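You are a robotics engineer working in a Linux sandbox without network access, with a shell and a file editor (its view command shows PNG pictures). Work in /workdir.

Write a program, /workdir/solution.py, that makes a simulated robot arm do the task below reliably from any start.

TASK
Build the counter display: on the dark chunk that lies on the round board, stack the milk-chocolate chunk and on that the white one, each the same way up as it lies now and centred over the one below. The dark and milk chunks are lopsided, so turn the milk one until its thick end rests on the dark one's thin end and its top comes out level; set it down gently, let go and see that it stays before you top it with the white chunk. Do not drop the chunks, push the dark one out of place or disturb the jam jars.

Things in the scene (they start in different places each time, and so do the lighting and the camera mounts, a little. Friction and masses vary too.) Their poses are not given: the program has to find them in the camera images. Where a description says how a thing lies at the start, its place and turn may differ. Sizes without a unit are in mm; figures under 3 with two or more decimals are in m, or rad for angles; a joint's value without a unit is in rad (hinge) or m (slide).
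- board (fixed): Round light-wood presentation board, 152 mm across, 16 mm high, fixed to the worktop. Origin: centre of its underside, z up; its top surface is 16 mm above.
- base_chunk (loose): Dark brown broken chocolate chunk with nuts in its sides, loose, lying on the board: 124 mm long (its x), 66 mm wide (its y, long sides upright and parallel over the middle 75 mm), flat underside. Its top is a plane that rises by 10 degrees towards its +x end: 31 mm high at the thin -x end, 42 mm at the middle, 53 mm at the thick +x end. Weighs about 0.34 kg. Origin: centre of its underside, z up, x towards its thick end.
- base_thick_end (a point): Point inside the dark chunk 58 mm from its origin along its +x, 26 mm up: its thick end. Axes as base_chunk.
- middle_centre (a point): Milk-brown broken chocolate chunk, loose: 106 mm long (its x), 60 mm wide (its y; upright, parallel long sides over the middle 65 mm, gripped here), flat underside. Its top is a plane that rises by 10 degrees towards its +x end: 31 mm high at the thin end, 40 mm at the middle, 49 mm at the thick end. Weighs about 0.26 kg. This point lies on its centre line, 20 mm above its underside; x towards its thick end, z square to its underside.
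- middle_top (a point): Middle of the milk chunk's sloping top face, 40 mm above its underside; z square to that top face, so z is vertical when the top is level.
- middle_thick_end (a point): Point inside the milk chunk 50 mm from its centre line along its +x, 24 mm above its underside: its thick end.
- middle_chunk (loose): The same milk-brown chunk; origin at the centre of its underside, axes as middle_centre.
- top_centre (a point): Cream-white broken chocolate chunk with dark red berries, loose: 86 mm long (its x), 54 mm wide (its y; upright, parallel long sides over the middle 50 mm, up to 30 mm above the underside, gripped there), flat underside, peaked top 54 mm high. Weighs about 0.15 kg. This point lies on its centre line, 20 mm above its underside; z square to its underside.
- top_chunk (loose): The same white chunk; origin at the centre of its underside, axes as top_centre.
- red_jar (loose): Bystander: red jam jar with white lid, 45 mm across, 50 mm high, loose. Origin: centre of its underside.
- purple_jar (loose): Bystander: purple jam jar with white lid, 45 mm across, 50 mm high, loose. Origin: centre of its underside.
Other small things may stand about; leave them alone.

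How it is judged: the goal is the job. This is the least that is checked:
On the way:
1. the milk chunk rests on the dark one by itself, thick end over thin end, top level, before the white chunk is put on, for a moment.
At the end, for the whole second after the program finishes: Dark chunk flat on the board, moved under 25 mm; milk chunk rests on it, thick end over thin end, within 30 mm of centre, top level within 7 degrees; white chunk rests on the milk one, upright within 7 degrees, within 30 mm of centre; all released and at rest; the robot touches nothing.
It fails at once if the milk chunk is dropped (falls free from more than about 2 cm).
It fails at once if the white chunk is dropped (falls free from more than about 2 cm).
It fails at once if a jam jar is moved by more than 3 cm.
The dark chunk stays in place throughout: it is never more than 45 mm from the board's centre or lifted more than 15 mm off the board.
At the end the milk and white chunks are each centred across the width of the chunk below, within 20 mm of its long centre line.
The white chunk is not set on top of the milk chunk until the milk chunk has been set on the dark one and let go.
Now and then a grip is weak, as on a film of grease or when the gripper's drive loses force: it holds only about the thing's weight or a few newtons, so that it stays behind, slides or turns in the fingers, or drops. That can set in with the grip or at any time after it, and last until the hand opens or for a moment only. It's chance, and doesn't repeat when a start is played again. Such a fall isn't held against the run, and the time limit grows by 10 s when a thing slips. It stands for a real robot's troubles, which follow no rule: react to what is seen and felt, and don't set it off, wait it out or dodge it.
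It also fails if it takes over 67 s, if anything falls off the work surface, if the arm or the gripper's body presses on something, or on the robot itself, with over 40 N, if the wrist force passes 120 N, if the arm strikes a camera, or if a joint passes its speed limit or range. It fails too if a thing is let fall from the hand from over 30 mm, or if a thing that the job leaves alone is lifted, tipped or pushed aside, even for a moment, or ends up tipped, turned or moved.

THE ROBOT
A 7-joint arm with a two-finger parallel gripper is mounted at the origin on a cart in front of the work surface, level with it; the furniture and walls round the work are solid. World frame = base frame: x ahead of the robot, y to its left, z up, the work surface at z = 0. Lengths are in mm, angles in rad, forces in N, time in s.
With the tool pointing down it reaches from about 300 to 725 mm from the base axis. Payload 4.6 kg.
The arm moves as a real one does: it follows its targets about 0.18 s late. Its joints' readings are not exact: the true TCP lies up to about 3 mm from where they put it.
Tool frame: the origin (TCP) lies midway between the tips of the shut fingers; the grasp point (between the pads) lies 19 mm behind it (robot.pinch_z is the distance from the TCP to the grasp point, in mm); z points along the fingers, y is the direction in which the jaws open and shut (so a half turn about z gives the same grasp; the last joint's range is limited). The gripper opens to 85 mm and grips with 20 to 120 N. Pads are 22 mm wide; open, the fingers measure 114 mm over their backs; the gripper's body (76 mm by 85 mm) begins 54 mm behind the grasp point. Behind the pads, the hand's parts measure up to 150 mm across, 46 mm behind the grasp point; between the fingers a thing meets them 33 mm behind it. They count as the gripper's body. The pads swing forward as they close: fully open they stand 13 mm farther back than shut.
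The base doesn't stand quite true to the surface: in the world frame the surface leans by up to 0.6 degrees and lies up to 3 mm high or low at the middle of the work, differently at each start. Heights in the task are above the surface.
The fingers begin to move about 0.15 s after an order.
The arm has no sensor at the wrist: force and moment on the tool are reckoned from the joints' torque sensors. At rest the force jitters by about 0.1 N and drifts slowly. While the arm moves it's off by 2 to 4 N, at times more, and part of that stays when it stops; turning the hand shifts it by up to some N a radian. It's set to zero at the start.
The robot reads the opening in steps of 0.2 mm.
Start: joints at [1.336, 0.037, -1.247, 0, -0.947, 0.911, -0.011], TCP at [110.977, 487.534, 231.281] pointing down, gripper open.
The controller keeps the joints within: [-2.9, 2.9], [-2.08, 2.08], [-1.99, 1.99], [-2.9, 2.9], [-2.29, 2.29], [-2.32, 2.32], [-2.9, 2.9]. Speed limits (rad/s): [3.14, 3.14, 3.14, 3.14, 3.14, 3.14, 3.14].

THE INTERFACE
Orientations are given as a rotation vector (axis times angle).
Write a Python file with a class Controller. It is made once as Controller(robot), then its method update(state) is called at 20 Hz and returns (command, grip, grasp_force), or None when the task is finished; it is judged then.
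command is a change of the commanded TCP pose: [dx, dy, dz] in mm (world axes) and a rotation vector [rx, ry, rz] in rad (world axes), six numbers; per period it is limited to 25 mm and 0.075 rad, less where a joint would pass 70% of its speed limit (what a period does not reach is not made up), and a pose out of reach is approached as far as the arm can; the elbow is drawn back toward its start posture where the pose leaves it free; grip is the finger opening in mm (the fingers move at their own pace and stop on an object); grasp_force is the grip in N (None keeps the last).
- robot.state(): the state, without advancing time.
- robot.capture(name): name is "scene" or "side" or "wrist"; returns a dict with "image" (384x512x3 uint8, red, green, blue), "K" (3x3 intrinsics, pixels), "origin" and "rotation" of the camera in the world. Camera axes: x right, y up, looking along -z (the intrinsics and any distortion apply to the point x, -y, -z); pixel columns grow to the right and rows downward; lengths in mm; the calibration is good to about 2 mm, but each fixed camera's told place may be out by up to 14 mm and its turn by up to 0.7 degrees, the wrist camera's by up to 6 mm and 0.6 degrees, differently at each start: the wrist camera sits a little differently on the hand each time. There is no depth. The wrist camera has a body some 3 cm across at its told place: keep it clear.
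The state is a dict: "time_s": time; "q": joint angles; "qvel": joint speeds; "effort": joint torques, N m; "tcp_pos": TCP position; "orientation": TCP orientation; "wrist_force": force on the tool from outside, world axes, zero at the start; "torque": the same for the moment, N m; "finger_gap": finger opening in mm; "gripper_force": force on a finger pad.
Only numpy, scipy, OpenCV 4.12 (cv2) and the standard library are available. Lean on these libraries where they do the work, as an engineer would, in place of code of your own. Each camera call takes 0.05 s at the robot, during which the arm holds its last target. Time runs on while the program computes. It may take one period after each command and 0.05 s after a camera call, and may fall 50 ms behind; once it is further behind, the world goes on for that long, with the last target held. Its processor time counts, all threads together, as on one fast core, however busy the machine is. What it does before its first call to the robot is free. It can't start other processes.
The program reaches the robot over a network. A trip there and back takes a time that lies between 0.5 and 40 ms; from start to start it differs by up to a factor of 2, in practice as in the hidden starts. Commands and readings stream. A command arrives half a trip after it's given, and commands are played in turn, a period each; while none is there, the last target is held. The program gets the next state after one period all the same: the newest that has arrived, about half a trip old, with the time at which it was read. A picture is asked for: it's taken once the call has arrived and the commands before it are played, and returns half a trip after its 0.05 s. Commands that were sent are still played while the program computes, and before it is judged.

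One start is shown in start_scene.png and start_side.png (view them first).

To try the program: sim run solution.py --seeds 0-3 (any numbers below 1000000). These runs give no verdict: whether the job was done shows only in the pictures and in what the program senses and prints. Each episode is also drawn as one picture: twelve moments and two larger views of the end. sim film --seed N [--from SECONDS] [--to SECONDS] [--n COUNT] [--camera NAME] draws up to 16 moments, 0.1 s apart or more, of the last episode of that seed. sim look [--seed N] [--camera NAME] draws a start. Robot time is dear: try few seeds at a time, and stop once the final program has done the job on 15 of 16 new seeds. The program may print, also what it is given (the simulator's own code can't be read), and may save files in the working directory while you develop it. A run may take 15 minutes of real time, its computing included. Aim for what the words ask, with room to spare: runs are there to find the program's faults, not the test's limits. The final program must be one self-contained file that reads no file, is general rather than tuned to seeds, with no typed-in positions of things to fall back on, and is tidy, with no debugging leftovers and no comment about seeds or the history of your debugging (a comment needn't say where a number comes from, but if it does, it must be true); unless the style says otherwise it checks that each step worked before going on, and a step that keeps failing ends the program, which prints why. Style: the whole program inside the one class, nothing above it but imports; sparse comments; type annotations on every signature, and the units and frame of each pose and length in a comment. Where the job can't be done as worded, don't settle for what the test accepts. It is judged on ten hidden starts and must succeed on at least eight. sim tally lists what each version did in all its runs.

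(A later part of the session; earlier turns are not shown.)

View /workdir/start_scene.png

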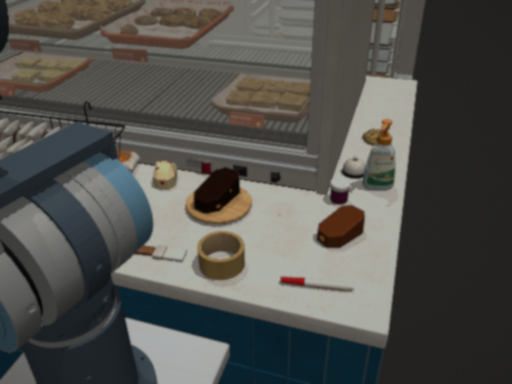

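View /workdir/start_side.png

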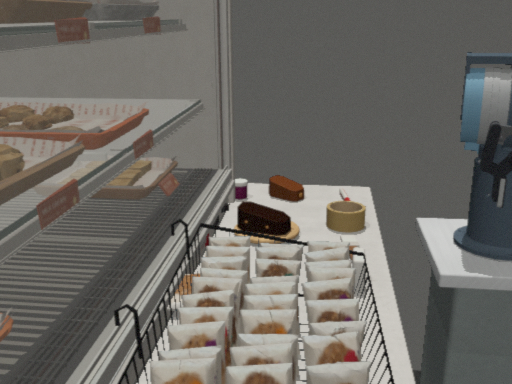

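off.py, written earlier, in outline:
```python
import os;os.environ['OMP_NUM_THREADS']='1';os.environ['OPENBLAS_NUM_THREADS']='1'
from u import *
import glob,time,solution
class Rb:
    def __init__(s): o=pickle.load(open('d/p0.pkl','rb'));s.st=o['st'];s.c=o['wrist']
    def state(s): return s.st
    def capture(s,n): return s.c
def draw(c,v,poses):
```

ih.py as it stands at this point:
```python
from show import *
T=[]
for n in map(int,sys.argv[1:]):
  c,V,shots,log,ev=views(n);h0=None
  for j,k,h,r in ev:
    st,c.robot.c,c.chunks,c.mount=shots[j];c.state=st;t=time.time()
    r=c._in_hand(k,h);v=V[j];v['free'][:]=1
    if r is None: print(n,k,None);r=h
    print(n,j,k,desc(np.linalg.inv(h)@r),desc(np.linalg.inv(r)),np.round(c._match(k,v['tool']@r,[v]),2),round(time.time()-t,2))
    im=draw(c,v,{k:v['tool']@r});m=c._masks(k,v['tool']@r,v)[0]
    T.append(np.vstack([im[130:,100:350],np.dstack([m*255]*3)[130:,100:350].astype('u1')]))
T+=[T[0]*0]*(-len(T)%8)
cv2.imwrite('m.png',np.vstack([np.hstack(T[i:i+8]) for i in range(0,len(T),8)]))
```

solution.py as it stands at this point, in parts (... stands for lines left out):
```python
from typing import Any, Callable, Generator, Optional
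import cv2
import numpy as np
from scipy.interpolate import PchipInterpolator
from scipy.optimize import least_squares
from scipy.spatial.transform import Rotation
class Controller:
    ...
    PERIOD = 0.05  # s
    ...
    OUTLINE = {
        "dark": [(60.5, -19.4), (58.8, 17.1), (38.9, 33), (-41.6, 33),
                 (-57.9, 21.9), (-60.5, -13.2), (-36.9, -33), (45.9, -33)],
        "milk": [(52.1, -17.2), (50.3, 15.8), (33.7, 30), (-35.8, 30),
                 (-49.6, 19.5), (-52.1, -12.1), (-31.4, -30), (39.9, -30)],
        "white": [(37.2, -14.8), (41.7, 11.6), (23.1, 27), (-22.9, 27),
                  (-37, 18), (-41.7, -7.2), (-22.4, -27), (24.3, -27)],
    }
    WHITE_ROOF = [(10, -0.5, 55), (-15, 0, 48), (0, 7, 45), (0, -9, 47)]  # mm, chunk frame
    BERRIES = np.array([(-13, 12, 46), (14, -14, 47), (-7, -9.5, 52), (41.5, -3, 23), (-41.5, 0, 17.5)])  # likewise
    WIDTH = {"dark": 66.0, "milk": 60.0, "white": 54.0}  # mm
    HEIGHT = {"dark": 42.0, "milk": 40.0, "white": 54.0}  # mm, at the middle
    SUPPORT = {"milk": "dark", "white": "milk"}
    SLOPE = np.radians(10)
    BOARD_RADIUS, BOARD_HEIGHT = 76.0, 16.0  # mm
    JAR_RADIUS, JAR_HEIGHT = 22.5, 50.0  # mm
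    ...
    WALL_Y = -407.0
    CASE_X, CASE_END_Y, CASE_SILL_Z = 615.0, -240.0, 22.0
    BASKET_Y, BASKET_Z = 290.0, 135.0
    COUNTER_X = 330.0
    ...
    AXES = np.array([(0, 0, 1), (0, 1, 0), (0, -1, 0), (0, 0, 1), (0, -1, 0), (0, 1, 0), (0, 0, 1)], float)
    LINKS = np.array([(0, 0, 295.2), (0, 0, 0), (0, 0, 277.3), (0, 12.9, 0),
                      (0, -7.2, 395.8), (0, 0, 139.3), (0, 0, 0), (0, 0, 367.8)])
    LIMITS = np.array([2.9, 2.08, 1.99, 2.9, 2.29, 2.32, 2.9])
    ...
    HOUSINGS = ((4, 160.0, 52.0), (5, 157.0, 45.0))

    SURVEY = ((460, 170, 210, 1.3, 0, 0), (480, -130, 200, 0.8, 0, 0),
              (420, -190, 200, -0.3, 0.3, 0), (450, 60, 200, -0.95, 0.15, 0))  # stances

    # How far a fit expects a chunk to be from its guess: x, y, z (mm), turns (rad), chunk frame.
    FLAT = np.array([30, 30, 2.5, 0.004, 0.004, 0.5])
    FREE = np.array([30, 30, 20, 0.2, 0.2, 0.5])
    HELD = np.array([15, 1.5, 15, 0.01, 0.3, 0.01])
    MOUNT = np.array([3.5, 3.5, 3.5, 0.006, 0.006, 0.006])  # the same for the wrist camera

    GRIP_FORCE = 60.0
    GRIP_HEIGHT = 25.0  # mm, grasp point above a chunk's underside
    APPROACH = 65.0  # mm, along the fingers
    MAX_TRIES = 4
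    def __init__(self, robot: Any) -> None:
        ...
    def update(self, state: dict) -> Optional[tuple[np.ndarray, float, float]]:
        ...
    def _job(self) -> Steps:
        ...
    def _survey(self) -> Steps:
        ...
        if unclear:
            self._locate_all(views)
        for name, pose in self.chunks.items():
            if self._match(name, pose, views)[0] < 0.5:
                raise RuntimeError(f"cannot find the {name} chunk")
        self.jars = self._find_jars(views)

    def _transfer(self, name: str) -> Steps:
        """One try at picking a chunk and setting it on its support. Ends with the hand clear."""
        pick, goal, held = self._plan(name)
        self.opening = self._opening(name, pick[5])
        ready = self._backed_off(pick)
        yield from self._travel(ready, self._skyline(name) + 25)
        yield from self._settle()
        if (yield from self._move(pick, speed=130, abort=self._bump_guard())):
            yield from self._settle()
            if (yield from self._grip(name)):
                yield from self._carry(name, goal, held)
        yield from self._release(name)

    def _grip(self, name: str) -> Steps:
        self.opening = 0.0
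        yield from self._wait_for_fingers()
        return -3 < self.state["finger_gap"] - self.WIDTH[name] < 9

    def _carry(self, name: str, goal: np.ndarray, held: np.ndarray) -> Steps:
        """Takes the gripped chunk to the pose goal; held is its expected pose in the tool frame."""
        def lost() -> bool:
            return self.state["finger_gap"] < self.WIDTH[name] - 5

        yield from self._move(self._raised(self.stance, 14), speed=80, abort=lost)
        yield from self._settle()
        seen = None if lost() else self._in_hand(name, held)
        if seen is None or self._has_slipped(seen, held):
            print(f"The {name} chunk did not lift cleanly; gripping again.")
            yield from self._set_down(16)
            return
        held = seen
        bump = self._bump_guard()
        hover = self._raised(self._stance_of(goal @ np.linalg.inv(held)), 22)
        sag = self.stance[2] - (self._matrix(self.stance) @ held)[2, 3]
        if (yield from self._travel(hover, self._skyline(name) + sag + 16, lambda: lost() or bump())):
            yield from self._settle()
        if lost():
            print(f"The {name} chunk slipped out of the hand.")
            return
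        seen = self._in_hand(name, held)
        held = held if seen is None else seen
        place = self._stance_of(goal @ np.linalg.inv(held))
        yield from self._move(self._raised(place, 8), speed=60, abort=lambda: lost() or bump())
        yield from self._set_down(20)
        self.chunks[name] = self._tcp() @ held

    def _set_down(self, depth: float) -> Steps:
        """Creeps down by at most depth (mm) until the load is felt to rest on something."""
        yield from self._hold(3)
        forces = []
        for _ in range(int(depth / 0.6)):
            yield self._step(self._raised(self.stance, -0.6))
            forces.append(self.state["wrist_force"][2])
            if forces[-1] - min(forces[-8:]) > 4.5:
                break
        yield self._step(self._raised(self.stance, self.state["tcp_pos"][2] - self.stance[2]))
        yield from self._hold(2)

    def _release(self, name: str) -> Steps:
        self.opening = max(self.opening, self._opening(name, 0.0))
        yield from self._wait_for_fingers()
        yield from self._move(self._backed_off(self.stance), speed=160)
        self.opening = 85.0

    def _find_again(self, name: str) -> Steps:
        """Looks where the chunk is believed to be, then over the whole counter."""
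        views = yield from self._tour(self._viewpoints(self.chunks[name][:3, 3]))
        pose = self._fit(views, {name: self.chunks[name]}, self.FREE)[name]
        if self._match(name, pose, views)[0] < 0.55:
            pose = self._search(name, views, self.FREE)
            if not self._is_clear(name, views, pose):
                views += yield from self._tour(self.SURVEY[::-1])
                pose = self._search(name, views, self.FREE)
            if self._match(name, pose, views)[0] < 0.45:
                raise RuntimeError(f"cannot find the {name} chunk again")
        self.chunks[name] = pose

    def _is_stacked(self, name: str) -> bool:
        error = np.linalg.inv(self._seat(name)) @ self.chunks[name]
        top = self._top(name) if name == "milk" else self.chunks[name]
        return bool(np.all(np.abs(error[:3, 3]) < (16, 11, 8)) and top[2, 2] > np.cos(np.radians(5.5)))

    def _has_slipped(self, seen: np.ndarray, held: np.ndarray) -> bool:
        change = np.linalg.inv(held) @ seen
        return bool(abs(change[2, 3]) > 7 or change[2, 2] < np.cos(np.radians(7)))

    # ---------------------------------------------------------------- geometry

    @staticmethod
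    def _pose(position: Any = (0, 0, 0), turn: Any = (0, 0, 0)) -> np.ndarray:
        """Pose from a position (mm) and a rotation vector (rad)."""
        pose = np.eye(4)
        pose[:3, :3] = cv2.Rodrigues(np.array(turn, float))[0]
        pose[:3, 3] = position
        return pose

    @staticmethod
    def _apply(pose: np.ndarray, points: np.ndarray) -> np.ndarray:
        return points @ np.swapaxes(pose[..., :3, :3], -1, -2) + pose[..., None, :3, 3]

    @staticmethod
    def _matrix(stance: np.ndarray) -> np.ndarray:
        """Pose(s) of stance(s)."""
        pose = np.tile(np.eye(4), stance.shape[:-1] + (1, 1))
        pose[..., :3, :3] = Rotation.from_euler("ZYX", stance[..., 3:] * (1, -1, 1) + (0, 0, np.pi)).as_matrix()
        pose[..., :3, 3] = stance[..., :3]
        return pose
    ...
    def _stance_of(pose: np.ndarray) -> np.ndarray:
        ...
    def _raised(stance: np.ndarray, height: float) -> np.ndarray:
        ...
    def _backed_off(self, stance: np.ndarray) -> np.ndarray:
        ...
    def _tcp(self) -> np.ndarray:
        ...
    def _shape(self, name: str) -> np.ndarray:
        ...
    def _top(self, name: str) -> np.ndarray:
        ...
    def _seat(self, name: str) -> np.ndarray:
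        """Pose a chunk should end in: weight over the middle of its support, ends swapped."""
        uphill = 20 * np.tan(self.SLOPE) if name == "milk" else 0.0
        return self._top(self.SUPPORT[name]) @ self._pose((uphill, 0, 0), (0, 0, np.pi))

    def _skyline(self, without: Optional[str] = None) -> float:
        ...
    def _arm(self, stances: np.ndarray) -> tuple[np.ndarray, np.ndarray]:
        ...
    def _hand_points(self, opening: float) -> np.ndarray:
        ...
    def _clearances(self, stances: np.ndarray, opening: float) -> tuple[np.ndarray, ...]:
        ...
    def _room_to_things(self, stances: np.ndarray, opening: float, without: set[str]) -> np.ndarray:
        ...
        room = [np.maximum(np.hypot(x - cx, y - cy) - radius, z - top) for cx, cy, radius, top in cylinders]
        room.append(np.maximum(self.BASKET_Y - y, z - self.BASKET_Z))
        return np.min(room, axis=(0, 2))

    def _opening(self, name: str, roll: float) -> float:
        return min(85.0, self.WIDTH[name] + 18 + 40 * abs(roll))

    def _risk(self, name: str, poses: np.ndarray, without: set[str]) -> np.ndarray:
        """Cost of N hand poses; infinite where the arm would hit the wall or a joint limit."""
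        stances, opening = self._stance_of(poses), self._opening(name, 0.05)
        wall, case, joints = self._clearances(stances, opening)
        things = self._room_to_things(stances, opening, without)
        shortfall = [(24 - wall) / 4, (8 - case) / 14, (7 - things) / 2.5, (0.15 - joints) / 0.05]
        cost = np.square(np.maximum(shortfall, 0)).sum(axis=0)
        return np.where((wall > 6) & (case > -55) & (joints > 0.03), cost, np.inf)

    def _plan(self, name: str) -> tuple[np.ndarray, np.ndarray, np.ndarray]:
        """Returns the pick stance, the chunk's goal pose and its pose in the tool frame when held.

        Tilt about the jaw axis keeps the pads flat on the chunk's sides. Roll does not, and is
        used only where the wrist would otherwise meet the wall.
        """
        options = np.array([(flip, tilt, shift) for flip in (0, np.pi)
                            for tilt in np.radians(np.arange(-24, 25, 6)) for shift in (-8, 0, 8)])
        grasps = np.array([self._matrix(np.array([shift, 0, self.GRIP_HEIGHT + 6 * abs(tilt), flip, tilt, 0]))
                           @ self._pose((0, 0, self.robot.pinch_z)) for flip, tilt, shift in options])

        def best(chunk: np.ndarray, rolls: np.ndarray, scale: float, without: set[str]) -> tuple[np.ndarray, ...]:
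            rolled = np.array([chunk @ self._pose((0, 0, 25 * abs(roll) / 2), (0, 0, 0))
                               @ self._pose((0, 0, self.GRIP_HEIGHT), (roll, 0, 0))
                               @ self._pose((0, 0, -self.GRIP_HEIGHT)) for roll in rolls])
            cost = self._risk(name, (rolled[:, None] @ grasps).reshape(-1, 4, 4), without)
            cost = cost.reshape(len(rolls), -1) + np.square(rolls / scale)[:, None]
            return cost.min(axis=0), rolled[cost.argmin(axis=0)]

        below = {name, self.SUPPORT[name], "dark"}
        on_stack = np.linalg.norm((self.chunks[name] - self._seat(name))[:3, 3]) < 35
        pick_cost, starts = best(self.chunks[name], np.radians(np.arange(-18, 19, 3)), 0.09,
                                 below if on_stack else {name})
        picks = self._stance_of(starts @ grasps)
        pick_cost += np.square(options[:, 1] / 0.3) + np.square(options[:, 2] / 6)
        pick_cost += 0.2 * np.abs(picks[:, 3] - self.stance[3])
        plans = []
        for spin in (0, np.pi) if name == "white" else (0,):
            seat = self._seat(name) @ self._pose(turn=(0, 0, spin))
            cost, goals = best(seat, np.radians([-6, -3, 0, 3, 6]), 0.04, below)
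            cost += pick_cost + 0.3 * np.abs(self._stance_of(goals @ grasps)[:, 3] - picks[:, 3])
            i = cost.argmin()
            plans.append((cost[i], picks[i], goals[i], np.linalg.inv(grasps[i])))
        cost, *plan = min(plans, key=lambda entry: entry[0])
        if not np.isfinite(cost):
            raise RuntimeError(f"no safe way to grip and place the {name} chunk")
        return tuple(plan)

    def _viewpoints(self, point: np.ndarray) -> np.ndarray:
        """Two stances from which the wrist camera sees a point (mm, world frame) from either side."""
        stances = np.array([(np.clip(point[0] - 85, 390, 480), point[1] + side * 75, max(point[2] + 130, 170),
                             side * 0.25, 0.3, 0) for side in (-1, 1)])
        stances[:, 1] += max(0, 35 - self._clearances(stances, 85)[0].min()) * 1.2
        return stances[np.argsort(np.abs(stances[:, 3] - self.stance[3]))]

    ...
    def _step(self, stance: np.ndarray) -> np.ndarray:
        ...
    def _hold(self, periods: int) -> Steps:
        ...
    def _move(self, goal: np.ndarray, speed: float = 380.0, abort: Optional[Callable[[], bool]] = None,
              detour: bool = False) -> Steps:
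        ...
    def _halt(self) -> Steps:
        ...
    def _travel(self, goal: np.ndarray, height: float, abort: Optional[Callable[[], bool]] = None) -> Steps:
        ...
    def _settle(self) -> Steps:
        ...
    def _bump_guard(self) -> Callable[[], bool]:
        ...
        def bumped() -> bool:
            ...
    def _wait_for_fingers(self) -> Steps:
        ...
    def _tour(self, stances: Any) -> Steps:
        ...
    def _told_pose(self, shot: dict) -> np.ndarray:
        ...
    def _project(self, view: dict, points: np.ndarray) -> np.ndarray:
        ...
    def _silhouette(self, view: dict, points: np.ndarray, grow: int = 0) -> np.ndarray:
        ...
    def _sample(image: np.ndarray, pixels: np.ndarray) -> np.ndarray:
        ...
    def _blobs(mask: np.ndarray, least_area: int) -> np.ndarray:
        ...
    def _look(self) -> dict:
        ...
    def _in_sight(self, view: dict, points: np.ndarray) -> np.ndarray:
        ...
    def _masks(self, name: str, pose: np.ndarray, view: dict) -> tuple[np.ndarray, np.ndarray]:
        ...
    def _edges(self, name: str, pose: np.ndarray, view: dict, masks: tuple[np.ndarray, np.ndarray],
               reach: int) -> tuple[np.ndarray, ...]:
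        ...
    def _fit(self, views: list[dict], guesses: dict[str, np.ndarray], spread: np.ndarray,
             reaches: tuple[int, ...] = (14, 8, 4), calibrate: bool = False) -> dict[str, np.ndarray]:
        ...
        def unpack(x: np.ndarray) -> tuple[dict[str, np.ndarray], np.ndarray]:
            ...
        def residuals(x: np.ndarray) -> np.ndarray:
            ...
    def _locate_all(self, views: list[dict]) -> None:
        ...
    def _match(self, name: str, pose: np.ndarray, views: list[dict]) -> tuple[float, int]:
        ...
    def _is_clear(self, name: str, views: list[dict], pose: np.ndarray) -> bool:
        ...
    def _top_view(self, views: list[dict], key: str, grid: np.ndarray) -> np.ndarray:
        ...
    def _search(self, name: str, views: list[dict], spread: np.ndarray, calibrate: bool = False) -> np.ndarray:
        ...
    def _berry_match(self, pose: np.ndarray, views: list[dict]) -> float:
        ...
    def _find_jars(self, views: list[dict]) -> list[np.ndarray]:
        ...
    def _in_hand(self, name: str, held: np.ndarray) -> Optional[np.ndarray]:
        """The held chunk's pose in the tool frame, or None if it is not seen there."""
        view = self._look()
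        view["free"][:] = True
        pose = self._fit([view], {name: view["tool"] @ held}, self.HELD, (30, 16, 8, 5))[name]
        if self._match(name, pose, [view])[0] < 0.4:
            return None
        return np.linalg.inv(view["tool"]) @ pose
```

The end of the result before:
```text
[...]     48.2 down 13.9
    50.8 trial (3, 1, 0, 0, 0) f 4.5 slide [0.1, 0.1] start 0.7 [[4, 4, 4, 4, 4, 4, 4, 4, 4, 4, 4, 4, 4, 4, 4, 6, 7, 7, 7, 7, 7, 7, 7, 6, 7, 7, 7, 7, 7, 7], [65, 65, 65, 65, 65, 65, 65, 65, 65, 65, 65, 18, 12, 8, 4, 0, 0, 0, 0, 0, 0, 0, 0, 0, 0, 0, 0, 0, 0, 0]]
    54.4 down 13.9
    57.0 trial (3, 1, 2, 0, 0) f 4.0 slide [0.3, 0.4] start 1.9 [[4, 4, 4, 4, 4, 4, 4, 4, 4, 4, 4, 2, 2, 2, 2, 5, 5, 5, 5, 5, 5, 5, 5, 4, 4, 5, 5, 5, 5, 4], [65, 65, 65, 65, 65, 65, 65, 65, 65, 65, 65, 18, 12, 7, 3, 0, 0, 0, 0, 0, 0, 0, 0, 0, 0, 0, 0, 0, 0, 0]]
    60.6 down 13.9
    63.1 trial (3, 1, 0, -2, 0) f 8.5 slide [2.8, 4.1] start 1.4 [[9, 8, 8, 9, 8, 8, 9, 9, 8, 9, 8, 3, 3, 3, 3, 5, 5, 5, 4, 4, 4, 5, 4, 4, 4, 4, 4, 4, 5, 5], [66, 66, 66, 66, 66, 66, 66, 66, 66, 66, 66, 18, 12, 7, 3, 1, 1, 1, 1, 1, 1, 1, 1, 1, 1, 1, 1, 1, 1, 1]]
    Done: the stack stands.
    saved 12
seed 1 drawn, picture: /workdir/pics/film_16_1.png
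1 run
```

```bash
cd /workdir; sed -i 's/view\["free"\]\[:\] = True/view["free"][:-62], view["free"][-62:] = True, False/; s/HELD = np.array(\[15, 1.5, 15, 0.01, 0.3, 0.01\])/HELD = np.array([15, 5, 15, 0.15, 0.2, 0.02])/' solution.py; sed -i "s/v\['free'\]\[:\]=1/v['free'][:-62]=1;v['free'][-62:]=0/; s/;h0=None/;H={}/; s/    r=c._in_hand(k,h)/    h=H.setdefault(k,h);r=c._in_hand(k,h)/" ih.py; python3 ih.py 9 10
```

View /workdir/m.png

```text
9 6 milk [ 1.3  0.7  0.2 -0.3 -2.1  0.3] [ -1.1  -0.7   6.1   0.3   2.1 179.7] [ 0.9 39. ] 0.03
9 7 milk [ 1.4  0.5  0.2 -0.3 -2.2  0. ] [ -1.2  -0.5   6.1   0.3   2.2 180. ] [ 0.9 39. ] 0.03
9 10 white [  1.8  -5.8  -6.3  -0.2  -1.7 -15.2] [  -1.5    2.3   13.7 -179.4   -1.6  164.8] [ 0.9 42. ] 0.03
9 11 white [  1.6  -5.4  -6.5  -0.5   1.3 -14.6] [  -1.9    2.    13.7 -179.8    1.4  165.4] [ 0.84 42.  ] 0.03
10 4 milk [ 0.9 -3.3 -1.2 -0.7  2.5 -8.1] [  0.7   2.1   8.7 179.5   8.5 171.8] [ 0.9 36. ] 0.03
10 7 milk [ 0.5 -4.1 -3.2 -0.6  2.8 -9.6] [  0.9   2.3  10.9 179.1   8.7 170.4] [ 0.9 36. ] 0.02
10 10 milk [  0.3  -4.3  -3.8  -0.8   3.4 -10. ] [  1.    2.4  11.5 179.2   9.4 169.9] [ 0.89 36.  ] 0.02
10 13 milk [  0.2  -4.3  -3.8  -0.7   3.3 -10.1] [  1.1   2.4  11.5 179.1   9.2 169.8] [ 0.9 36. ] 0.02
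```

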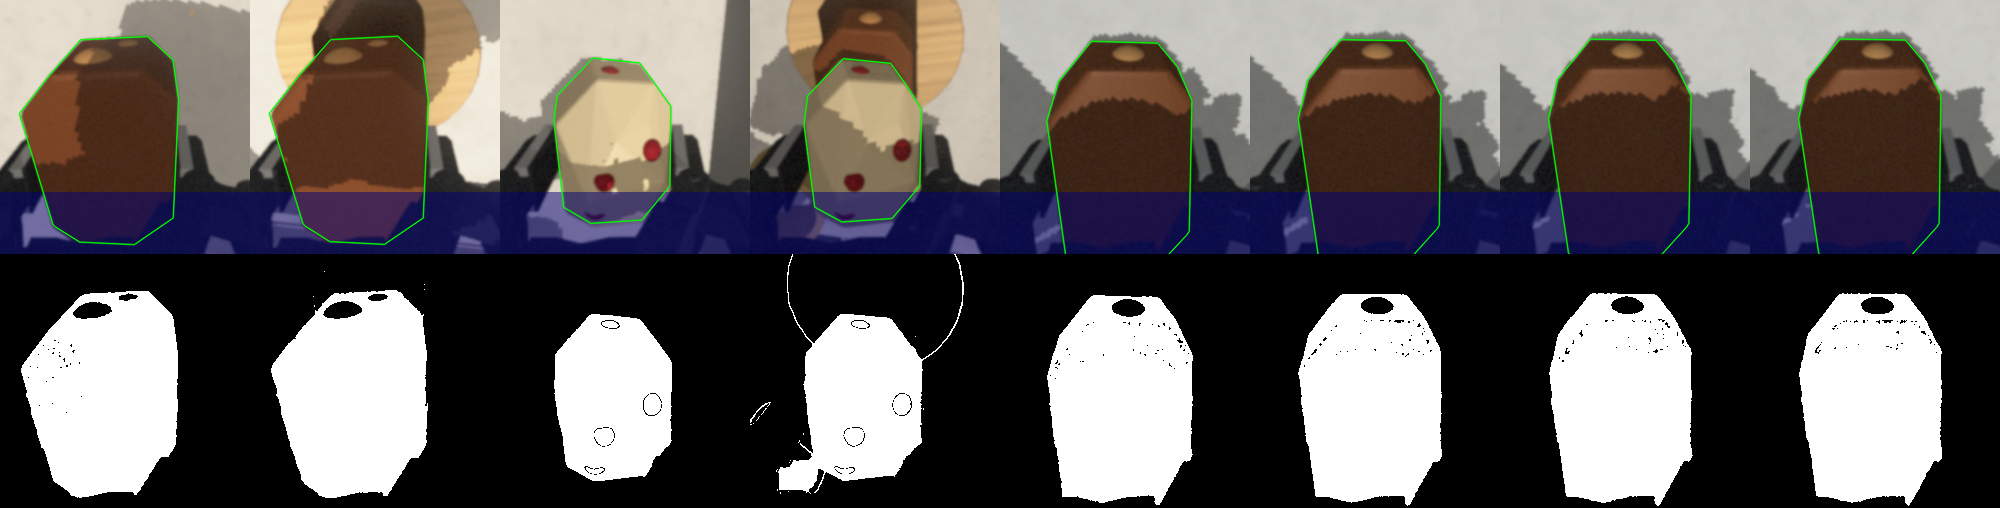

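```bash
cd /workdir; python3 - <<'E'
s=open('solution.py').read()
def rep(a,b):
    global s
    assert s.count(a)==1,a
    s=s.replace(a,b)
def cut(a,b,new):
    global s
    i=s.index(a);j=s.index(b,i);s=s[:i]+new+s[j:]
cut("    def _transfer","    def _grip",'''    def _transfer(self, name: str) -> Steps:
        """One try at picking a chunk and setting it on its support. Ends with the hand clear."""
        pick, goal, held = self._plan(name)
        self.opening = opening = self._opening(name, pick[5])
        yield from self._travel(self._backed_off(pick), self._skyline() + 20)
        yield from self._settle()
        if (yield from self._move(pick, speed=130, abort=self._bump_guard())):
            yield from self._settle()
            if (yield from self._grip(name)):
                yield from self._carry(name, goal, held)
        self.opening = opening
        yield from self._wait_for_fingers()
        yield from self._move(self._backed_off(self.stance), speed=160)
        self.opening = 85.0

''')
cut("        yield from self._move(self._raised(self.stance, 14)","    def _has_slipped",'''        yield from self._move(self._raised(self.stance, 14), speed=80, abort=lost)
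        yield from self._settle()
        seen = None if lost() else self._in_hand(name, held)
        if seen is None or self._has_slipped(seen, held):
            print(f"The {name} chunk did not lift cleanly.")
            yield from self._set_down(14)
            return
        held = seen
        bump = self._bump_guard()
        hover = self._raised(self._stance_of(goal @ np.linalg.inv(held)), 22)
        overhang = self.stance[2] - (self._matrix(self.stance) @ held)[2, 3]
        if (yield from self._travel(hover, self._skyline(name) + overhang + 22, lambda: lost() or bump())):
            yield from self._settle()
        if lost():
            print(f"The {name} chunk slipped out of the hand.")
            self.chunks[name][:2, 3] = self.state["tcp_pos"][:2]
            return
        seen = self._in_hand(name, held)
        held = held if seen is None else seen
        place = self._stance_of(goal @ np.linalg.inv(held))
        yield from self._move(self._raised(place, 6), speed=60, abort=lambda: lost() or bump())
        yield from self._set_down(15)
        self.chunks[name] = self._tcp() @ held
        yield from self._let_go()

    def _set_down(self, depth: float) -> Steps:
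        """Creeps down by at most depth (mm) until the load is felt to rest on something."""
        forces = [self.state["wrist_force"][2]]
        for creep in [0.0] * 3 + [0.4] * int(depth / 0.4):
            yield self._step(self._raised(self.stance, -creep))
            forces.append(self.state["wrist_force"][2])
            if forces[-1] - min(forces[-10:]) > 4:
                break
        yield self._step(self._raised(self.stance, self.state["tcp_pos"][2] - self.stance[2]))
        yield from self._hold(2)

    def _let_go(self) -> Steps:
        """Eases the pads off, so that they damp the chunk: left rocking, it walks down the slope."""
        self.opening, quiet = self.state["finger_gap"] + 0.15, 0
        for step in [0.06] * 16 + [0.12] * 24:
            self.opening += step
            yield from self._hold(1)
            quiet = quiet + 1 if self.state["gripper_force"] < 0.2 else 0
            if quiet > 6:
                break

    def _find_again(self, name: str) -> Steps:
        """Looks where the chunk is believed to be and, failing that, over the whole counter."""
        views = yield from self._tour(self._viewpoints(self.chunks[name][:3, 3]))
        if not (yield from self._stays(name, views[-1])):
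            views = yield from self._tour(self._viewpoints(self.chunks[name][:3, 3]))
        poses = [self._fit(views, {name: self.chunks[name]}, self.FREE)[name]]
        if self._match(name, poses[0], views)[0] < 0.6:
            poses += [self._fit(views, {name: self._seat(name)}, self.FREE)[name], self._search(name, views, self.FREE)]
            if max(self._match(name, pose, views)[0] for pose in poses) < 0.6:
                views += yield from self._tour(self.SURVEY[::-1])
                poses.append(self._search(name, views, self.FREE))
        self.chunks[name] = max(poses, key=lambda pose: self._match(name, pose, views)[0])
        if self._match(name, self.chunks[name], views)[0] < 0.45:
            raise RuntimeError(f"cannot find the {name} chunk lying upright")

    def _stays(self, name: str, view: dict) -> Steps:
        """Watches a chunk from where view was taken until it rests; True if it already did."""
        before = self._fit([view], {name: self.chunks[name]}, self.FLAT)[name]
        for waited in range(6):
            yield from self._hold(6)
            view = self._look()
            after = self._fit([view], {name: before}, self.FLAT)[name]
            if self._match(name, after, [view])[0] < 0.45 or np.linalg.norm((after - before)[:2, 3]) < 1.5:
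                return waited == 0
            self.chunks[name] = before = after
        raise RuntimeError(f"the {name} chunk does not come to rest")

    def _is_stacked(self, name: str) -> bool:
        error = np.linalg.inv(self._seat(name)) @ self.chunks[name]
        top = self._top(name) if name == "milk" else self.chunks[name]
        return bool(np.all(np.abs(error[:3, 3]) < (15, 11, 8)) and top[2, 2] > np.cos(np.radians(5.5)))

''')
rep("abs(change[2, 3]) > 7 or change[2, 2] < np.cos(np.radians(7))","abs(change[2, 3]) > 7 or abs(change[0, 2]) > np.sin(np.radians(7))")
rep("uphill = 20 * np.tan(self.SLOPE) if","uphill = 6.0 if")
cut('''        Tilt about the jaw axis keeps''',"    def _viewpoints",'''        Tilt about the jaw axis keeps the pads flat on the chunk's sides. Roll does not, and is
        used only where the wrist would otherwise meet the wall.
        """
        options = np.array([(shift, 0, self.GRIP_HEIGHT + 6 * abs(tilt) + 8 * abs(roll), flip, tilt, roll)
                            for shift in (-8, 0, 8) for flip in (0, np.pi)
                            for tilt in np.radians(np.arange(-24, 25, 6)) for roll in np.radians(np.arange(-18, 19, 3))])
        grasps = self._matrix(options) @ self._pose((0, 0, self.robot.pinch_z))  # TCP poses, chunk frame
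        stack = {name, self.SUPPORT[name], "dark"}
        on_stack = np.linalg.norm((self.chunks[name] - self._seat(name))[:3, 3]) < 35
        picks = self._stance_of(self.chunks[name] @ grasps)
        pick_cost = (self._risk(name, picks, stack if on_stack else {name}) + 0.2 * np.abs(picks[:, 3] - self.stance[3])
                     + np.square(options[:, [0, 4, 5]] / (6, 0.3, 0.09)).sum(axis=1))
        shortlist = np.argsort(pick_cost)[:150]
        grasps, picks, pick_cost = grasps[shortlist], picks[shortlist], pick_cost[shortlist]
        plans = []
        for spin in (0, np.pi) if name == "white" else (0,):
            for lean in np.radians([0, -3, 3, -6, 6]):
                goal = self._seat(name) @ self._pose(turn=(0, 0, spin)) @ self._pose((0, 0, 30 * abs(lean)), (lean, 0, 0))
                places = self._stance_of(goal @ grasps)
                cost = (pick_cost + self._risk(name, places, stack) + 0.3 * np.abs(places[:, 3] - picks[:, 3])
                        + np.square(lean / 0.025))
                best = cost.argmin()
                plans.append((cost[best], picks[best], goal, np.linalg.inv(grasps[best])))
        cost, *plan = min(plans, key=lambda entry: entry[0])
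        if not np.isfinite(cost):
            raise RuntimeError(f"no safe way to grip and place the {name} chunk")
        return tuple(plan)

''')
rep('''poses: np.ndarray, without: set[str]) -> np.ndarray:
        """Cost of N hand poses; infinite where the arm would hit the wall or a joint limit."""
        stances, opening = self._stance_of(poses), self._opening(name, 0.05)''','''stances: np.ndarray, without: set[str]) -> np.ndarray:
        """Cost of N stances; infinite where the arm would hit the wall or a joint limit."""
        opening = self._opening(name, 0.05)''')
rep('''        return np.linalg.inv(view["tool"]) @ pose
''','''        seen = np.linalg.inv(view["tool"]) @ pose
        # Seen end-on, a few degrees of pitch are within the fit's own error.
        pitch = np.arcsin((np.linalg.inv(held) @ seen)[0, 2])
        if abs(pitch) < np.radians(5):
            seen = seen @ self._pose((0, 0, 20), (0, -pitch, 0)) @ self._pose((0, 0, -20))
        return seen
''')
open('solution.py','w').write(s)
E
cat > mc.py <<'E'
from off import *
rng=np.random.default_rng(0);c=solution.Controller(Rb());bad=0;R=[]
for i in range(150):
    d=c._pose((rng.uniform(450,560),rng.uniform(-190,40),16),(0,0,rng.uniform(-1,1)))
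    while True:
        a=c._pose((rng.uniform(430,580),rng.uniform(-325,-200),0),(0,0,rng.uniform(-3.2,3.2)))
        if np.linalg.norm((a-d)[:2,3])>150:break
        d=c._pose((rng.uniform(450,560),rng.uniform(-190,40),16),(0,0,rng.uniform(-1,1)))
    c.chunks={'dark':d,'milk':a};c.stance=np.array(c.SURVEY[-1],float)
    try:
        t=time.time();p,g,h=c._plan('milk');pl=c._stance_of(g@np.linalg.inv(h));cl=c._clearances(np.array([p,pl]),78)
        R.append([abs(p[5])*57.3,np.degrees(np.arccos(min(1,(np.linalg.inv(c._seat('milk'))@g)[2,2]))),cl[0].min(),cl[1].min(),cl[2].min(),time.time()-t])
    except RuntimeError: bad+=1;print(desc(d),desc(a))
print(bad,np.percentile(R,[0,5,25,50,75,95,100],axis=0))
E
python3 mc.py; python3 mk.py;  sim run dbg.py --seeds 0-3 | cut -c1-250
```

```text
[ 466.8 -144.2   16.    -7.8    0.     0. ] [ 506.8 -300.7    0.   102.7    0.     0. ]
1 [[  0.     0.    17.56 -43.54   0.04   0.06]
 [  0.     0.    20.31 -25.64   0.07   0.07]
 [  0.     0.    23.74  -2.86   0.13   0.09]
 [  3.     0.    28.51  11.47   0.19   0.13]
 [  6.     0.    34.8   32.85   0.27   0.14]
 [ 12.     0.    59.66  70.13   0.51   0.15]
 [ 15.     6.   106.05 100.45   0.62   0.15]]
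seed 0: ran (38.43 s, 0.9 s of it while the program computed)
  peaks (forces smoothed over 0.04 s; joint_speed as a share of its limit): {'wrist_N': 23.08, 'joint_speed': 0.69}
  printed:
    6.6 located 4 [('dark', [480.8, -104.6, 16.9, -6.3], 0.93, 164), ('milk', [519.6, -288.6, -2.3, -141.4], 0.88, 90), ('white', [563.0, 122.0, 0.5, 124.8], 0.85, 117)] mount [-1.3, -3.1, 0.5, 0.1, 0.4, 0.2]
    6.6 plan milk [[518, -293, 7, 39, -12, -6], [481, -107, 68, -6, -2, -6]] [[29.8, 174.8], [-9.9, 23.3], [0.7, 0.5]] [24.]
    11.8 inhand [1.8, 0.3, 1.1, -0.0, 0.0, 0.1] gap 60.2 f 64
    14.0 inhand [0.0, -0.1, -0.2, -0.1, -0.0, -0.1] gap 60.2 f 64
    16.0 down 5.6
    21.5 found [488.2, -104.9, 60.6, 173.9, 9.9, -1.8] [  0.8 120. ]
    21.5 stacked milk True [-1.6, -0.5, 0.4, 0.2, -0.2, -1.8]
    21.5 plan white [[566, 119, 9, -55, 12, 3], [485, -105, 108, -6, 12, 5]] [[402.1, 117.1], [-7.7, 57.8], [0.5, 0.2]] [16.]
    25.8 inhand [-0.8, -0.1, -1.3, -0.4, -0.0, -0.9] gap 52.8 f 63
    29.0 inhand [0.0, 0.1, -0.0, -0.1, 0.0, 0.3] gap 52.8 f 63
    31.1 down 7.2
    37.0 found [482.0, -106.0, 99.5, 175.2, 0.8, 1.8] [  0.82 120.  ]
    37.0 stacked white True [0.8, -0.5, -0.5, -179.0, 0.8, 3.6]
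    Done: the stack stands.
    saved 13
seed 1: ran (53.68 s, 1.66 s of it while the program computed)
  peaks (forces smoothed over 0.04 s; joint_speed as a share of its limit): {'wrist_N': 20.48, 'joint_speed': 0.68}
  printed:
    6.5 located 4 [('dark', [499.7, -145.3, 14.9, 12.0], 0.92, 149), ('milk', [485.7, 108.5, -1.1, -68.2], 0.9, 149), ('white', [488.5, -327.0, -3.1, -177.8], 0.84, 69)] mount [3.6, -2.1, -0.7, 0.2, 0.3, 0.1]
    10.0 located 6 [('dark', [499.7, -145.1, 14.5, 11.9], 0.9, 269), ('milk', [485.9, 108.4, -1.1, -68.0], 0.87, 208), ('white', [488.3, -326.5, -2.0, -177.2], 0.78, 181)] mount [4.6, -2.3, 0.3, 0.1, 0.1, 0.2]
    10.0 plan milk [[486, 108, 5, -68, 0, 0], [504, -144, 64, -168, -10, 0]] [[334.2, 86.9], [52.4, 77.7], [0.4, 0.3]] [54.]
    15.5 inhand [0.5, 0.5, -11.8, 0.0, -0.0, 0.6] gap 59.8 f 5
    The milk chunk did not lift cleanly.
    17.6 down 13.6
    22.1 found [486.1, 108.9, -1.3, -67.9, -1.3, -1.1] [  0.9 120. ]
    22.1 stacked milk False [-22.3, -251.3, -64.2, 100.2, 0.4, -11.1]
    22.1 plan milk [[486, 109, 5, -68, 1, -1], [504, -144, 64, -168, -10, 0]] [[344.2, 86.9], [44.8, 77.7], [0.4, 0.3]] [52.]
    26.4 inhand [1.4, 1.1, 0.3, -0.2, 0.0, 1.1] gap 59.2 f 65
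    29.3 inhand [0.1, 0.1, -0.2, -0.1, 0.0, 0.0] gap 59.2 f 65
    30.9 down 4.7
    37.7 found [504.9, -142.3, 58.1, -167.5, 8.5, -1.5] [  0.66 119.  ]
    37.7 stacked milk True [0.0, -1.7, 0.5, 0.6, -1.7, -1.5]
    37.7 plan white [[489, -332, 8, 3, 0, -18], [501, -150, 107, 13, -2, -17]] [[25.6, 197.4], [20.9, 11.0], [0.4, 0.4]] [24.]
    41.8 inhand [1.4, 3.8, -2.6, -0.6, 0.0, 2.3] gap 56.0 f 61
    44.1 inhand [0.7, 0.0, 0.3, 0.2, 0.0, -0.1] gap 56.0 f 61
    46.2 down 8.2
    52.3 found [496.3, -145.4, 97.3, -164.8, -3.9, -0.6] [  0.78 120.  ]
    52.3 stacked white True [-3.2, -0.1, -0.5, -177.6, -2.4, 1.0]
    Done: the stack stands.
    saved 15
seed 2: ran (40.88 s, 1.18 s of it while the program computed)
  peaks (forces smoothed over 0.04 s; joint_speed as a share of its limit): {'wrist_N': 15.93, 'joint_speed': 0.64}
  printed:
    6.6 located 4 [('dark', [479.7, -64.4, 15.4, -44.7], 0.93, 177), ('milk', [477.1, -271.9, -3.2, -120.8], 0.91, 78), ('white', [541.7, 156.4, 0.4, -163.3], 0.84, 105)] mount [-0.3, -4.5, -4.1, -0.5, -0.1, 0.0]
    6.6 plan milk [[475, -275, 5, 59, -12, 0], [480, -65, 66, -45, -2, 0]] [[35.1, 171.2], [47.7, 68.8], [0.5, 0.4]] [54.]
    12.4 inhand [0.0, -0.7, 0.4, -0.0, -0.0, -0.2] gap 59.0 f 65
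    15.4 inhand [-0.0, -0.0, 0.0, -0.1, -0.0, -0.2] gap 59.0 f 65
    17.3 down 5.3
    22.6 found [485.4, -66.2, 57.7, 134.8, 9.2, -3.9] [  0.69 120.  ]
    22.6 stacked milk True [0.6, -2.9, -0.7, -0.4, -1.0, -3.7]
    22.6 plan white [[547, 158, 10, 17, 18, 0], [475, -60, 106, 137, 19, -4]] [[342.9, 85.5], [7.2, 56.4], [0.1, 0.2]] [54.]
    26.6 inhand [-0.4, -2.7, -4.6, 0.6, 0.0, -4.3] gap 52.6 f 63
    30.0 inhand [-1.6, -0.7, 0.5, -0.7, -0.0, -1.9] gap 52.6 f 63
    32.0 down 5.8
    39.5 found [483.1, -64.2, 96.4, -43.3, 1.2, 2.4] [  0.78 120.  ]
    39.5 stacked white True [3.3, 2.3, -0.8, 1.2, 0.5, -1.5]
    Done: the stack stands.
    saved 14
seed 3: ran (60.86 s, 1.57 s of it while the program computed)
  peaks (forces smoothed over 0.04 s; joint_speed as a share of its limit): {'wrist_N': 32.53, 'joint_speed': 0.64}
  printed:
    6.5 located 4 [('dark', [506.8, -41.6, 14.1, -16.0], 0.94, 187), ('milk', [475.5, -273.6, -3.4, -70.8], 0.92, 81), ('white', [583.8, 148.9, -2.3, -108.3], 0.9, 99)] mount [-1.1, -0.2, -0.6, -0.1, 0.4, 0.1]
    6.5 plan milk [[477, -277, 5, 109, -12, 0], [507, -42, 64, -16, -2, 0]] [[39.5, 200.5], [69.8, 5.6], [0.3, 0.5]] [66.]
    13.2 inhand [-1.8, -0.8, 0.2, -0.2, 0.0, 0.3] gap 59.0 f 65
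    16.4 inhand [-0.1, 0.0, -0.0, -0.0, -0.0, -0.0] gap 59.0 f 65
    18.2 down 4.6
    23.3 found [395.5, -0.6, -1.2, 128.1, -1.8, 0.6] [ 0.93 70.  ]
    23.3 stacked milk False [132.5, -8.7, -35.6, -36.5, -9.9, 6.7]
    23.3 plan milk [[394, 1, 6, -52, -8, -1], [509, -42, 64, -16, 4, 0]] [[202.3, 211.1], [146.1, 18.2], [0.2, 0.4]] [8.]
    27.4 inhand [-0.1, -1.8, -2.3, -0.3, -0.0, -1.5] gap 59.0 f 65
    29.6 inhand [-0.1, -0.0, -0.2, -0.1, 0.0, 0.0] gap 59.0 f 65
    31.4 down 5.0
    36.6 found [396.7, 0.6, -1.3, 127.3, -1.5, 0.3] [ 0.94 68.  ]
    36.6 stacked milk False [131.7, -10.1, -35.8, -37.3, -9.6, 6.5]
    36.6 plan milk [[396, 2, 6, -53, -8, 0], [509, -42, 64, -16, 4, 0]] [[202.8, 211.1], [145.2, 18.2], [0.2, 0.4]] [7.]
    40.8 inhand [-0.1, -0.9, -13.8, 0.2, 0.0, -0.4] gap 59.4 f 19
    The milk chunk did not lift cleanly.
    41.6 down 0.6
    46.0 found [397.1, 2.4, -4.2, 127.6, -0.4, -0.6] [ 0.92 84.  ]
    46.0 stacked milk False [132.3, -12.0, -38.7, -36.8, -8.5, 5.5]
    46.0 plan milk [[395, 3, 3, -52, -6, -2], [509, -43, 64, -16, 4, -3]] [[221.0, 229.0], [144.6, 16.5], [0.2, 0.4]] [9.]
    50.2 inhand [-0.6, -1.0, 0.8, -0.7, 0.0, 0.2] gap 59.4 f 64
    52.3 inhand [-0.2, -0.0, -0.0, -0.3, 0.0, 0.1] gap 59.4 f 64
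    54.2 down 5.3
    59.5 found [391.3, -3.8, -1.0, 134.8, -1.7, 0.7] [ 0.9 74. ]
    59.5 stacked milk False [135.5, -4.5, -34.8, -29.8, -10.5, 5.9]
    Stopped: the milk chunk is not in place after 4 tries
    saved 16
seed 0 drawn, picture: /workdir/pics/film_20_0.png
seed 1 drawn, picture: /workdir/pics/film_20_1.png
seed 2 drawn, picture: /workdir/pics/film_20_2.png
seed 3 drawn, picture: /workdir/pics/film_20_3.png
4 run
```

```bash
cd /workdir; cat > zf.py <<'E'
import sys,subprocess,cv2,numpy as np
seed,a,b,cam=sys.argv[1:5]
o=subprocess.run(f'sim film --seed {seed} --from {a} --to {b} --n 16 --camera {cam}',shell=True,capture_output=True,text=True).stdout.split()[-1]
im=cv2.imread(o);x,y,w,h=map(int,sys.argv[5:9]);T=[im[225*(i//4):,300*(i%4):] for i in range(im.shape[0]//225*4)]
T=[np.vstack([cv2.resize(t[:14,:80],(360,40)),cv2.resize(t[y:y+h,x:x+w],(360,360*h//w),interpolation=2)]) for t in T]
cv2.imwrite('m.png',(255*(np.vstack([np.hstack(T[i:i+4]) for i in range(0,len(T),4)])/255)**.6).astype('u1'))
E
python3 zf.py 3 18 22.5 side 115 70 100 70; cat > lg.py <<'E'
from off import *
import sys
s,l,e=pickle.load(open('d/r_%03d.pkl'%int(sys.argv[1]),'rb'))
for st,c,o in l:
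  t=st['time_s']
  if float(sys.argv[2])<t<float(sys.argv[3]): print('%.2f'%t,'%.1f'%c[2],st['tcp_pos'].round(1),st['wrist_force'].round(1),st['torque'],round(st['finger_gap'],1),round(st['gripper_force'],1),round(o,2))
E
python3 lg.py 16 17.6 20.6
```

View /workdir/m.png

```text
17.62 66.6 [505.4 -42.3  68.8] [ 0.2 -1.2 -1.5] [-0.12 -0.09 -0.04] 59.0 64.7 0.0
17.67 66.2 [505.4 -42.3  68.4] [ 0.4 -1.4 -1.6] [-0.12 -0.1  -0.03] 59.0 64.7 0.0
17.72 65.8 [505.4 -42.3  68. ] [ 0.1 -1.  -1.5] [-0.11 -0.1  -0.03] 59.0 64.7 0.0
17.77 65.4 [505.4 -42.3  67.6] [ 0.5 -1.  -1.6] [-0.1  -0.1  -0.04] 59.0 64.7 0.0
17.82 65.0 [505.4 -42.3  67.2] [ 0.5 -1.  -1.4] [-0.11 -0.11 -0.04] 59.0 64.7 0.0
17.87 64.6 [505.4 -42.3  66.8] [ 0.4 -0.9 -1.7] [-0.08 -0.1  -0.02] 59.0 64.7 0.0
17.92 64.2 [505.4 -42.3  66.4] [ 0.6 -0.8 -1.5] [-0.1  -0.12 -0.03] 59.0 64.7 0.0
17.97 63.8 [505.4 -42.3  66. ] [ 0.6 -1.1 -1.3] [-0.1  -0.12 -0.02] 59.0 64.7 0.0
18.02 63.4 [505.4 -42.3  65.6] [ 0.3 -1.2 -1.4] [-0.11 -0.11 -0.03] 59.0 64.7 0.0
18.07 65.2 [505.4 -42.3  65.2] [-1.3 -1.2  3.6] [ 0.02  0.02 -0.02] 59.0 65.4 0.0
18.12 65.2 [505.5 -42.3  65.1] [-2.4 -1.2  8. ] [ 0.03  0.04 -0.01] 59.0 65.9 0.0
18.17 65.2 [505.7 -42.3  65. ] [-2.2 -1.2  9.6] [ 0.05  0.04 -0.01] 59.0 66.1 0.0
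18.22 65.2 [505.7 -42.3  65. ] [-2.  -1.6  9.5] [ 0.02  0.04 -0.01] 59.0 66.1 59.21
18.27 65.2 [505.7 -42.3  65. ] [-2.2 -1.5  9.5] [ 0.02  0.03 -0.02] 59.0 66.1 59.27
18.32 65.2 [505.7 -42.3  65. ] [-2.1 -1.5  9.4] [ 0.01  0.04 -0.01] 59.0 66.1 59.33
18.37 65.2 [505.7 -42.3  65. ] [-2.2 -1.5  9.5] [ 0.02  0.02 -0.02] 59.0 66.1 59.39
18.42 65.2 [505.7 -42.3  65. ] [-2.2 -1.6  9.5] [ 0.03  0.03 -0.01] 59.0 66.1 59.45
18.47 65.2 [505.7 -42.3  65. ] [-2.2 -1.6  9.4] [ 0.02  0.03 -0.01] 59.0 66.1 59.51
18.52 65.2 [505.7 -42.3  65. ] [-2.2 -1.7  9.5] [ 0.02  0.03 -0.02] 59.0 66.1 59.57
18.57 65.2 [505.7 -42.3  65. ] [-2.1 -1.5  9.6] [ 0.03  0.02 -0.01] 59.0 66.1 59.63
18.62 65.2 [505.7 -42.3  65. ] [-2.1 -1.4  9.5] [ 0.02  0.03 -0.01] 59.0 66.1 59.69
18.67 65.2 [505.7 -42.3  65. ] [ 0.4 -1.8  2.3] [-0.13 -0.21 -0.05] 59.6 32.6 59.75
18.72 65.2 [505.7 -42.3  65. ] [ 0.4 -1.8  1.1] [-0.12 -0.2  -0.04] 59.6 24.5 59.81
18.77 65.2 [505.7 -42.3  65. ] [ 0.4 -1.5  0.6] [-0.12 -0.17 -0.04] 59.6 21.6 59.87
18.82 65.2 [505.7 -42.3  65. ] [ 0.5 -1.7 -0.1] [-0.12 -0.17 -0.05] 59.8 19.0 59.93
18.87 65.2 [505.7 -42.3  65. ] [ 0.5 -1.7 -0.2] [-0.13 -0.16 -0.04] 59.8 16.5 59.99
18.92 65.2 [505.6 -42.3  65. ] [ 0.6 -1.6 -0.4] [-0.12 -0.16 -0.04] 59.8 14.1 60.05
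18.97 65.2 [505.5 -42.3  65. ] [ 0.7 -1.4 -0.9] [-0.12 -0.14 -0.04] 59.8 11.9 60.11
19.02 65.2 [505.5 -42.3  65. ] [ 0.7 -1.5 -1.2] [-0.13 -0.13 -0.04] 60.0 9.7 60.23
19.07 65.2 [505.4 -42.3  65. ] [ 0.9 -1.7 -1.6] [-0.15 -0.14 -0.05] 60.0 7.7 60.35
19.12 65.2 [505.3 -42.2  65. ] [ 0.7 -1.5 -1.6] [-0.14 -0.13 -0.05] 60.0 5.9 60.47
19.17 65.2 [505.2 -42.2  65. ] [ 0.8 -1.8 -1.8] [-0.15 -0.12 -0.04] 60.2 4.2 60.59
19.22 65.2 [505.2 -42.2  65. ] [ 0.4 -1.7 -0.8] [-0.17 -0.09 -0.05] 60.2 0.9 60.71
19.27 65.2 [505.3 -42.2  65.2] [ 0.3 -1.7  0.9] [-0.15 -0.08 -0.05] 60.4 0.0 60.83
19.32 65.2 [505.4 -42.3  65.3] [ 0.6 -1.9  0.8] [-0.14 -0.08 -0.05] 60.4 0.0 60.95
19.37 65.2 [505.5 -42.3  65.4] [ 0.4 -1.8  0.6] [-0.14 -0.08 -0.07] 60.6 0.0 61.07
19.42 65.2 [505.5 -42.3  65.4] [ 0.6 -2.1  0.7] [-0.15 -0.09 -0.05] 60.6 0.0 61.19
19.47 65.2 [505.4 -42.3  65.4] [ 0.5 -1.7  0.6] [-0.15 -0.08 -0.06] 60.8 0.0 61.31
19.52 65.2 [505.4 -42.3  65.4] [ 0.5 -1.9  0.6] [-0.15 -0.07 -0.06] 61.0 0.0 61.43
19.57 65.2 [505.4 -42.2  65.4] [ 0.4 -1.9  0.4] [-0.15 -0.08 -0.05] 61.0 0.0 78.01
19.62 65.2 [505.4 -42.2  65.4] [ 0.5 -1.9  0.6] [-0.15 -0.07 -0.06] 61.2 0.0 78.01
19.67 65.2 [505.4 -42.2  65.5] [ 0.5 -2.   0.3] [-0.15 -0.07 -0.06] 61.2 0.0 78.01
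19.72 65.2 [505.4 -42.2  65.5] [ 0.8 -1.8  0.6] [-0.15 -0.08 -0.06] 61.4 0.0 78.01
19.77 65.2 [505.4 -42.2  65.5] [ 0.6 -1.9  0.7] [-0.16 -0.07 -0.06] 63.8 0.0 78.01
19.82 65.2 [505.4 -42.2  65.5] [ 0.4 -1.9  0.4] [-0.14 -0.08 -0.06] 70.8 0.0 78.01
19.87 65.2 [505.4 -42.2  65.5] [ 0.5 -2.   0.6] [-0.14 -0.08 -0.06] 77.0 0.0 78.01
19.92 65.2 [505.4 -42.2  65.5] [ 0.6 -2.   0.5] [-0.15 -0.07 -0.06] 78.0 0.0 78.01
19.97 65.2 [505.4 -42.2  65.5] [ 0.3 -1.9  0.6] [-0.15 -0.08 -0.05] 78.0 0.0 78.01
20.02 65.5 [505.4 -42.2  65.5] [ 0.7 -1.7  0.6] [-0.14 -0.08 -0.06] 78.0 0.0 78.01
20.07 66.7 [505.4 -42.2  65.5] [ 0.4 -1.8  0.5] [-0.14 -0.08 -0.05] 78.0 0.0 78.01
20.12 69.4 [505.4 -42.2  65.5] [ 0.5 -1.9  0.5] [-0.14 -0.08 -0.06] 78.0 0.0 78.01
20.17 73.9 [505.4 -42.2  65.6] [ 0.6 -1.8  0.7] [-0.14 -0.07 -0.06] 78.0 0.0 78.01
20.22 79.9 [505.4 -42.2  66. ] [ 0.2 -2.  -0. ] [-0.14 -0.05 -0.07] 78.0 0.0 78.01
20.27 86.9 [505.3 -42.2  67.1] [-0.1 -2.5 -1.1] [-0.15 -0.01 -0.08] 78.0 0.0 78.01
20.32 94.1 [505.3 -42.2  69.2] [-0.7 -1.9 -2.2] [-0.1   0.06 -0.07] 78.0 0.0 78.01
20.37 101.3 [505.4 -42.2  72.7] [-0.8 -1.1 -2.7] [-0.03  0.11 -0.04] 78.0 0.0 78.01
20.42 108.5 [505.6 -42.3  77.5] [-0.7 -1.3 -3.9] [-0.02  0.15 -0.06] 78.0 0.0 78.01
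20.47 115.5 [505.9 -42.3  83.2] [-0.5 -1.6 -4.5] [-0.03  0.15 -0.06] 78.0 0.0 78.01
20.52 121.6 [506.2 -42.3  89.6] [-0.4 -1.5 -4.1] [-0.04  0.14 -0.07] 78.0 0.0 78.01
20.57 126.1 [506.5 -42.3  96.3] [ 0.7 -2.1 -3.5] [-0.08  0.06 -0.06] 78.0 0.0 78.01
```

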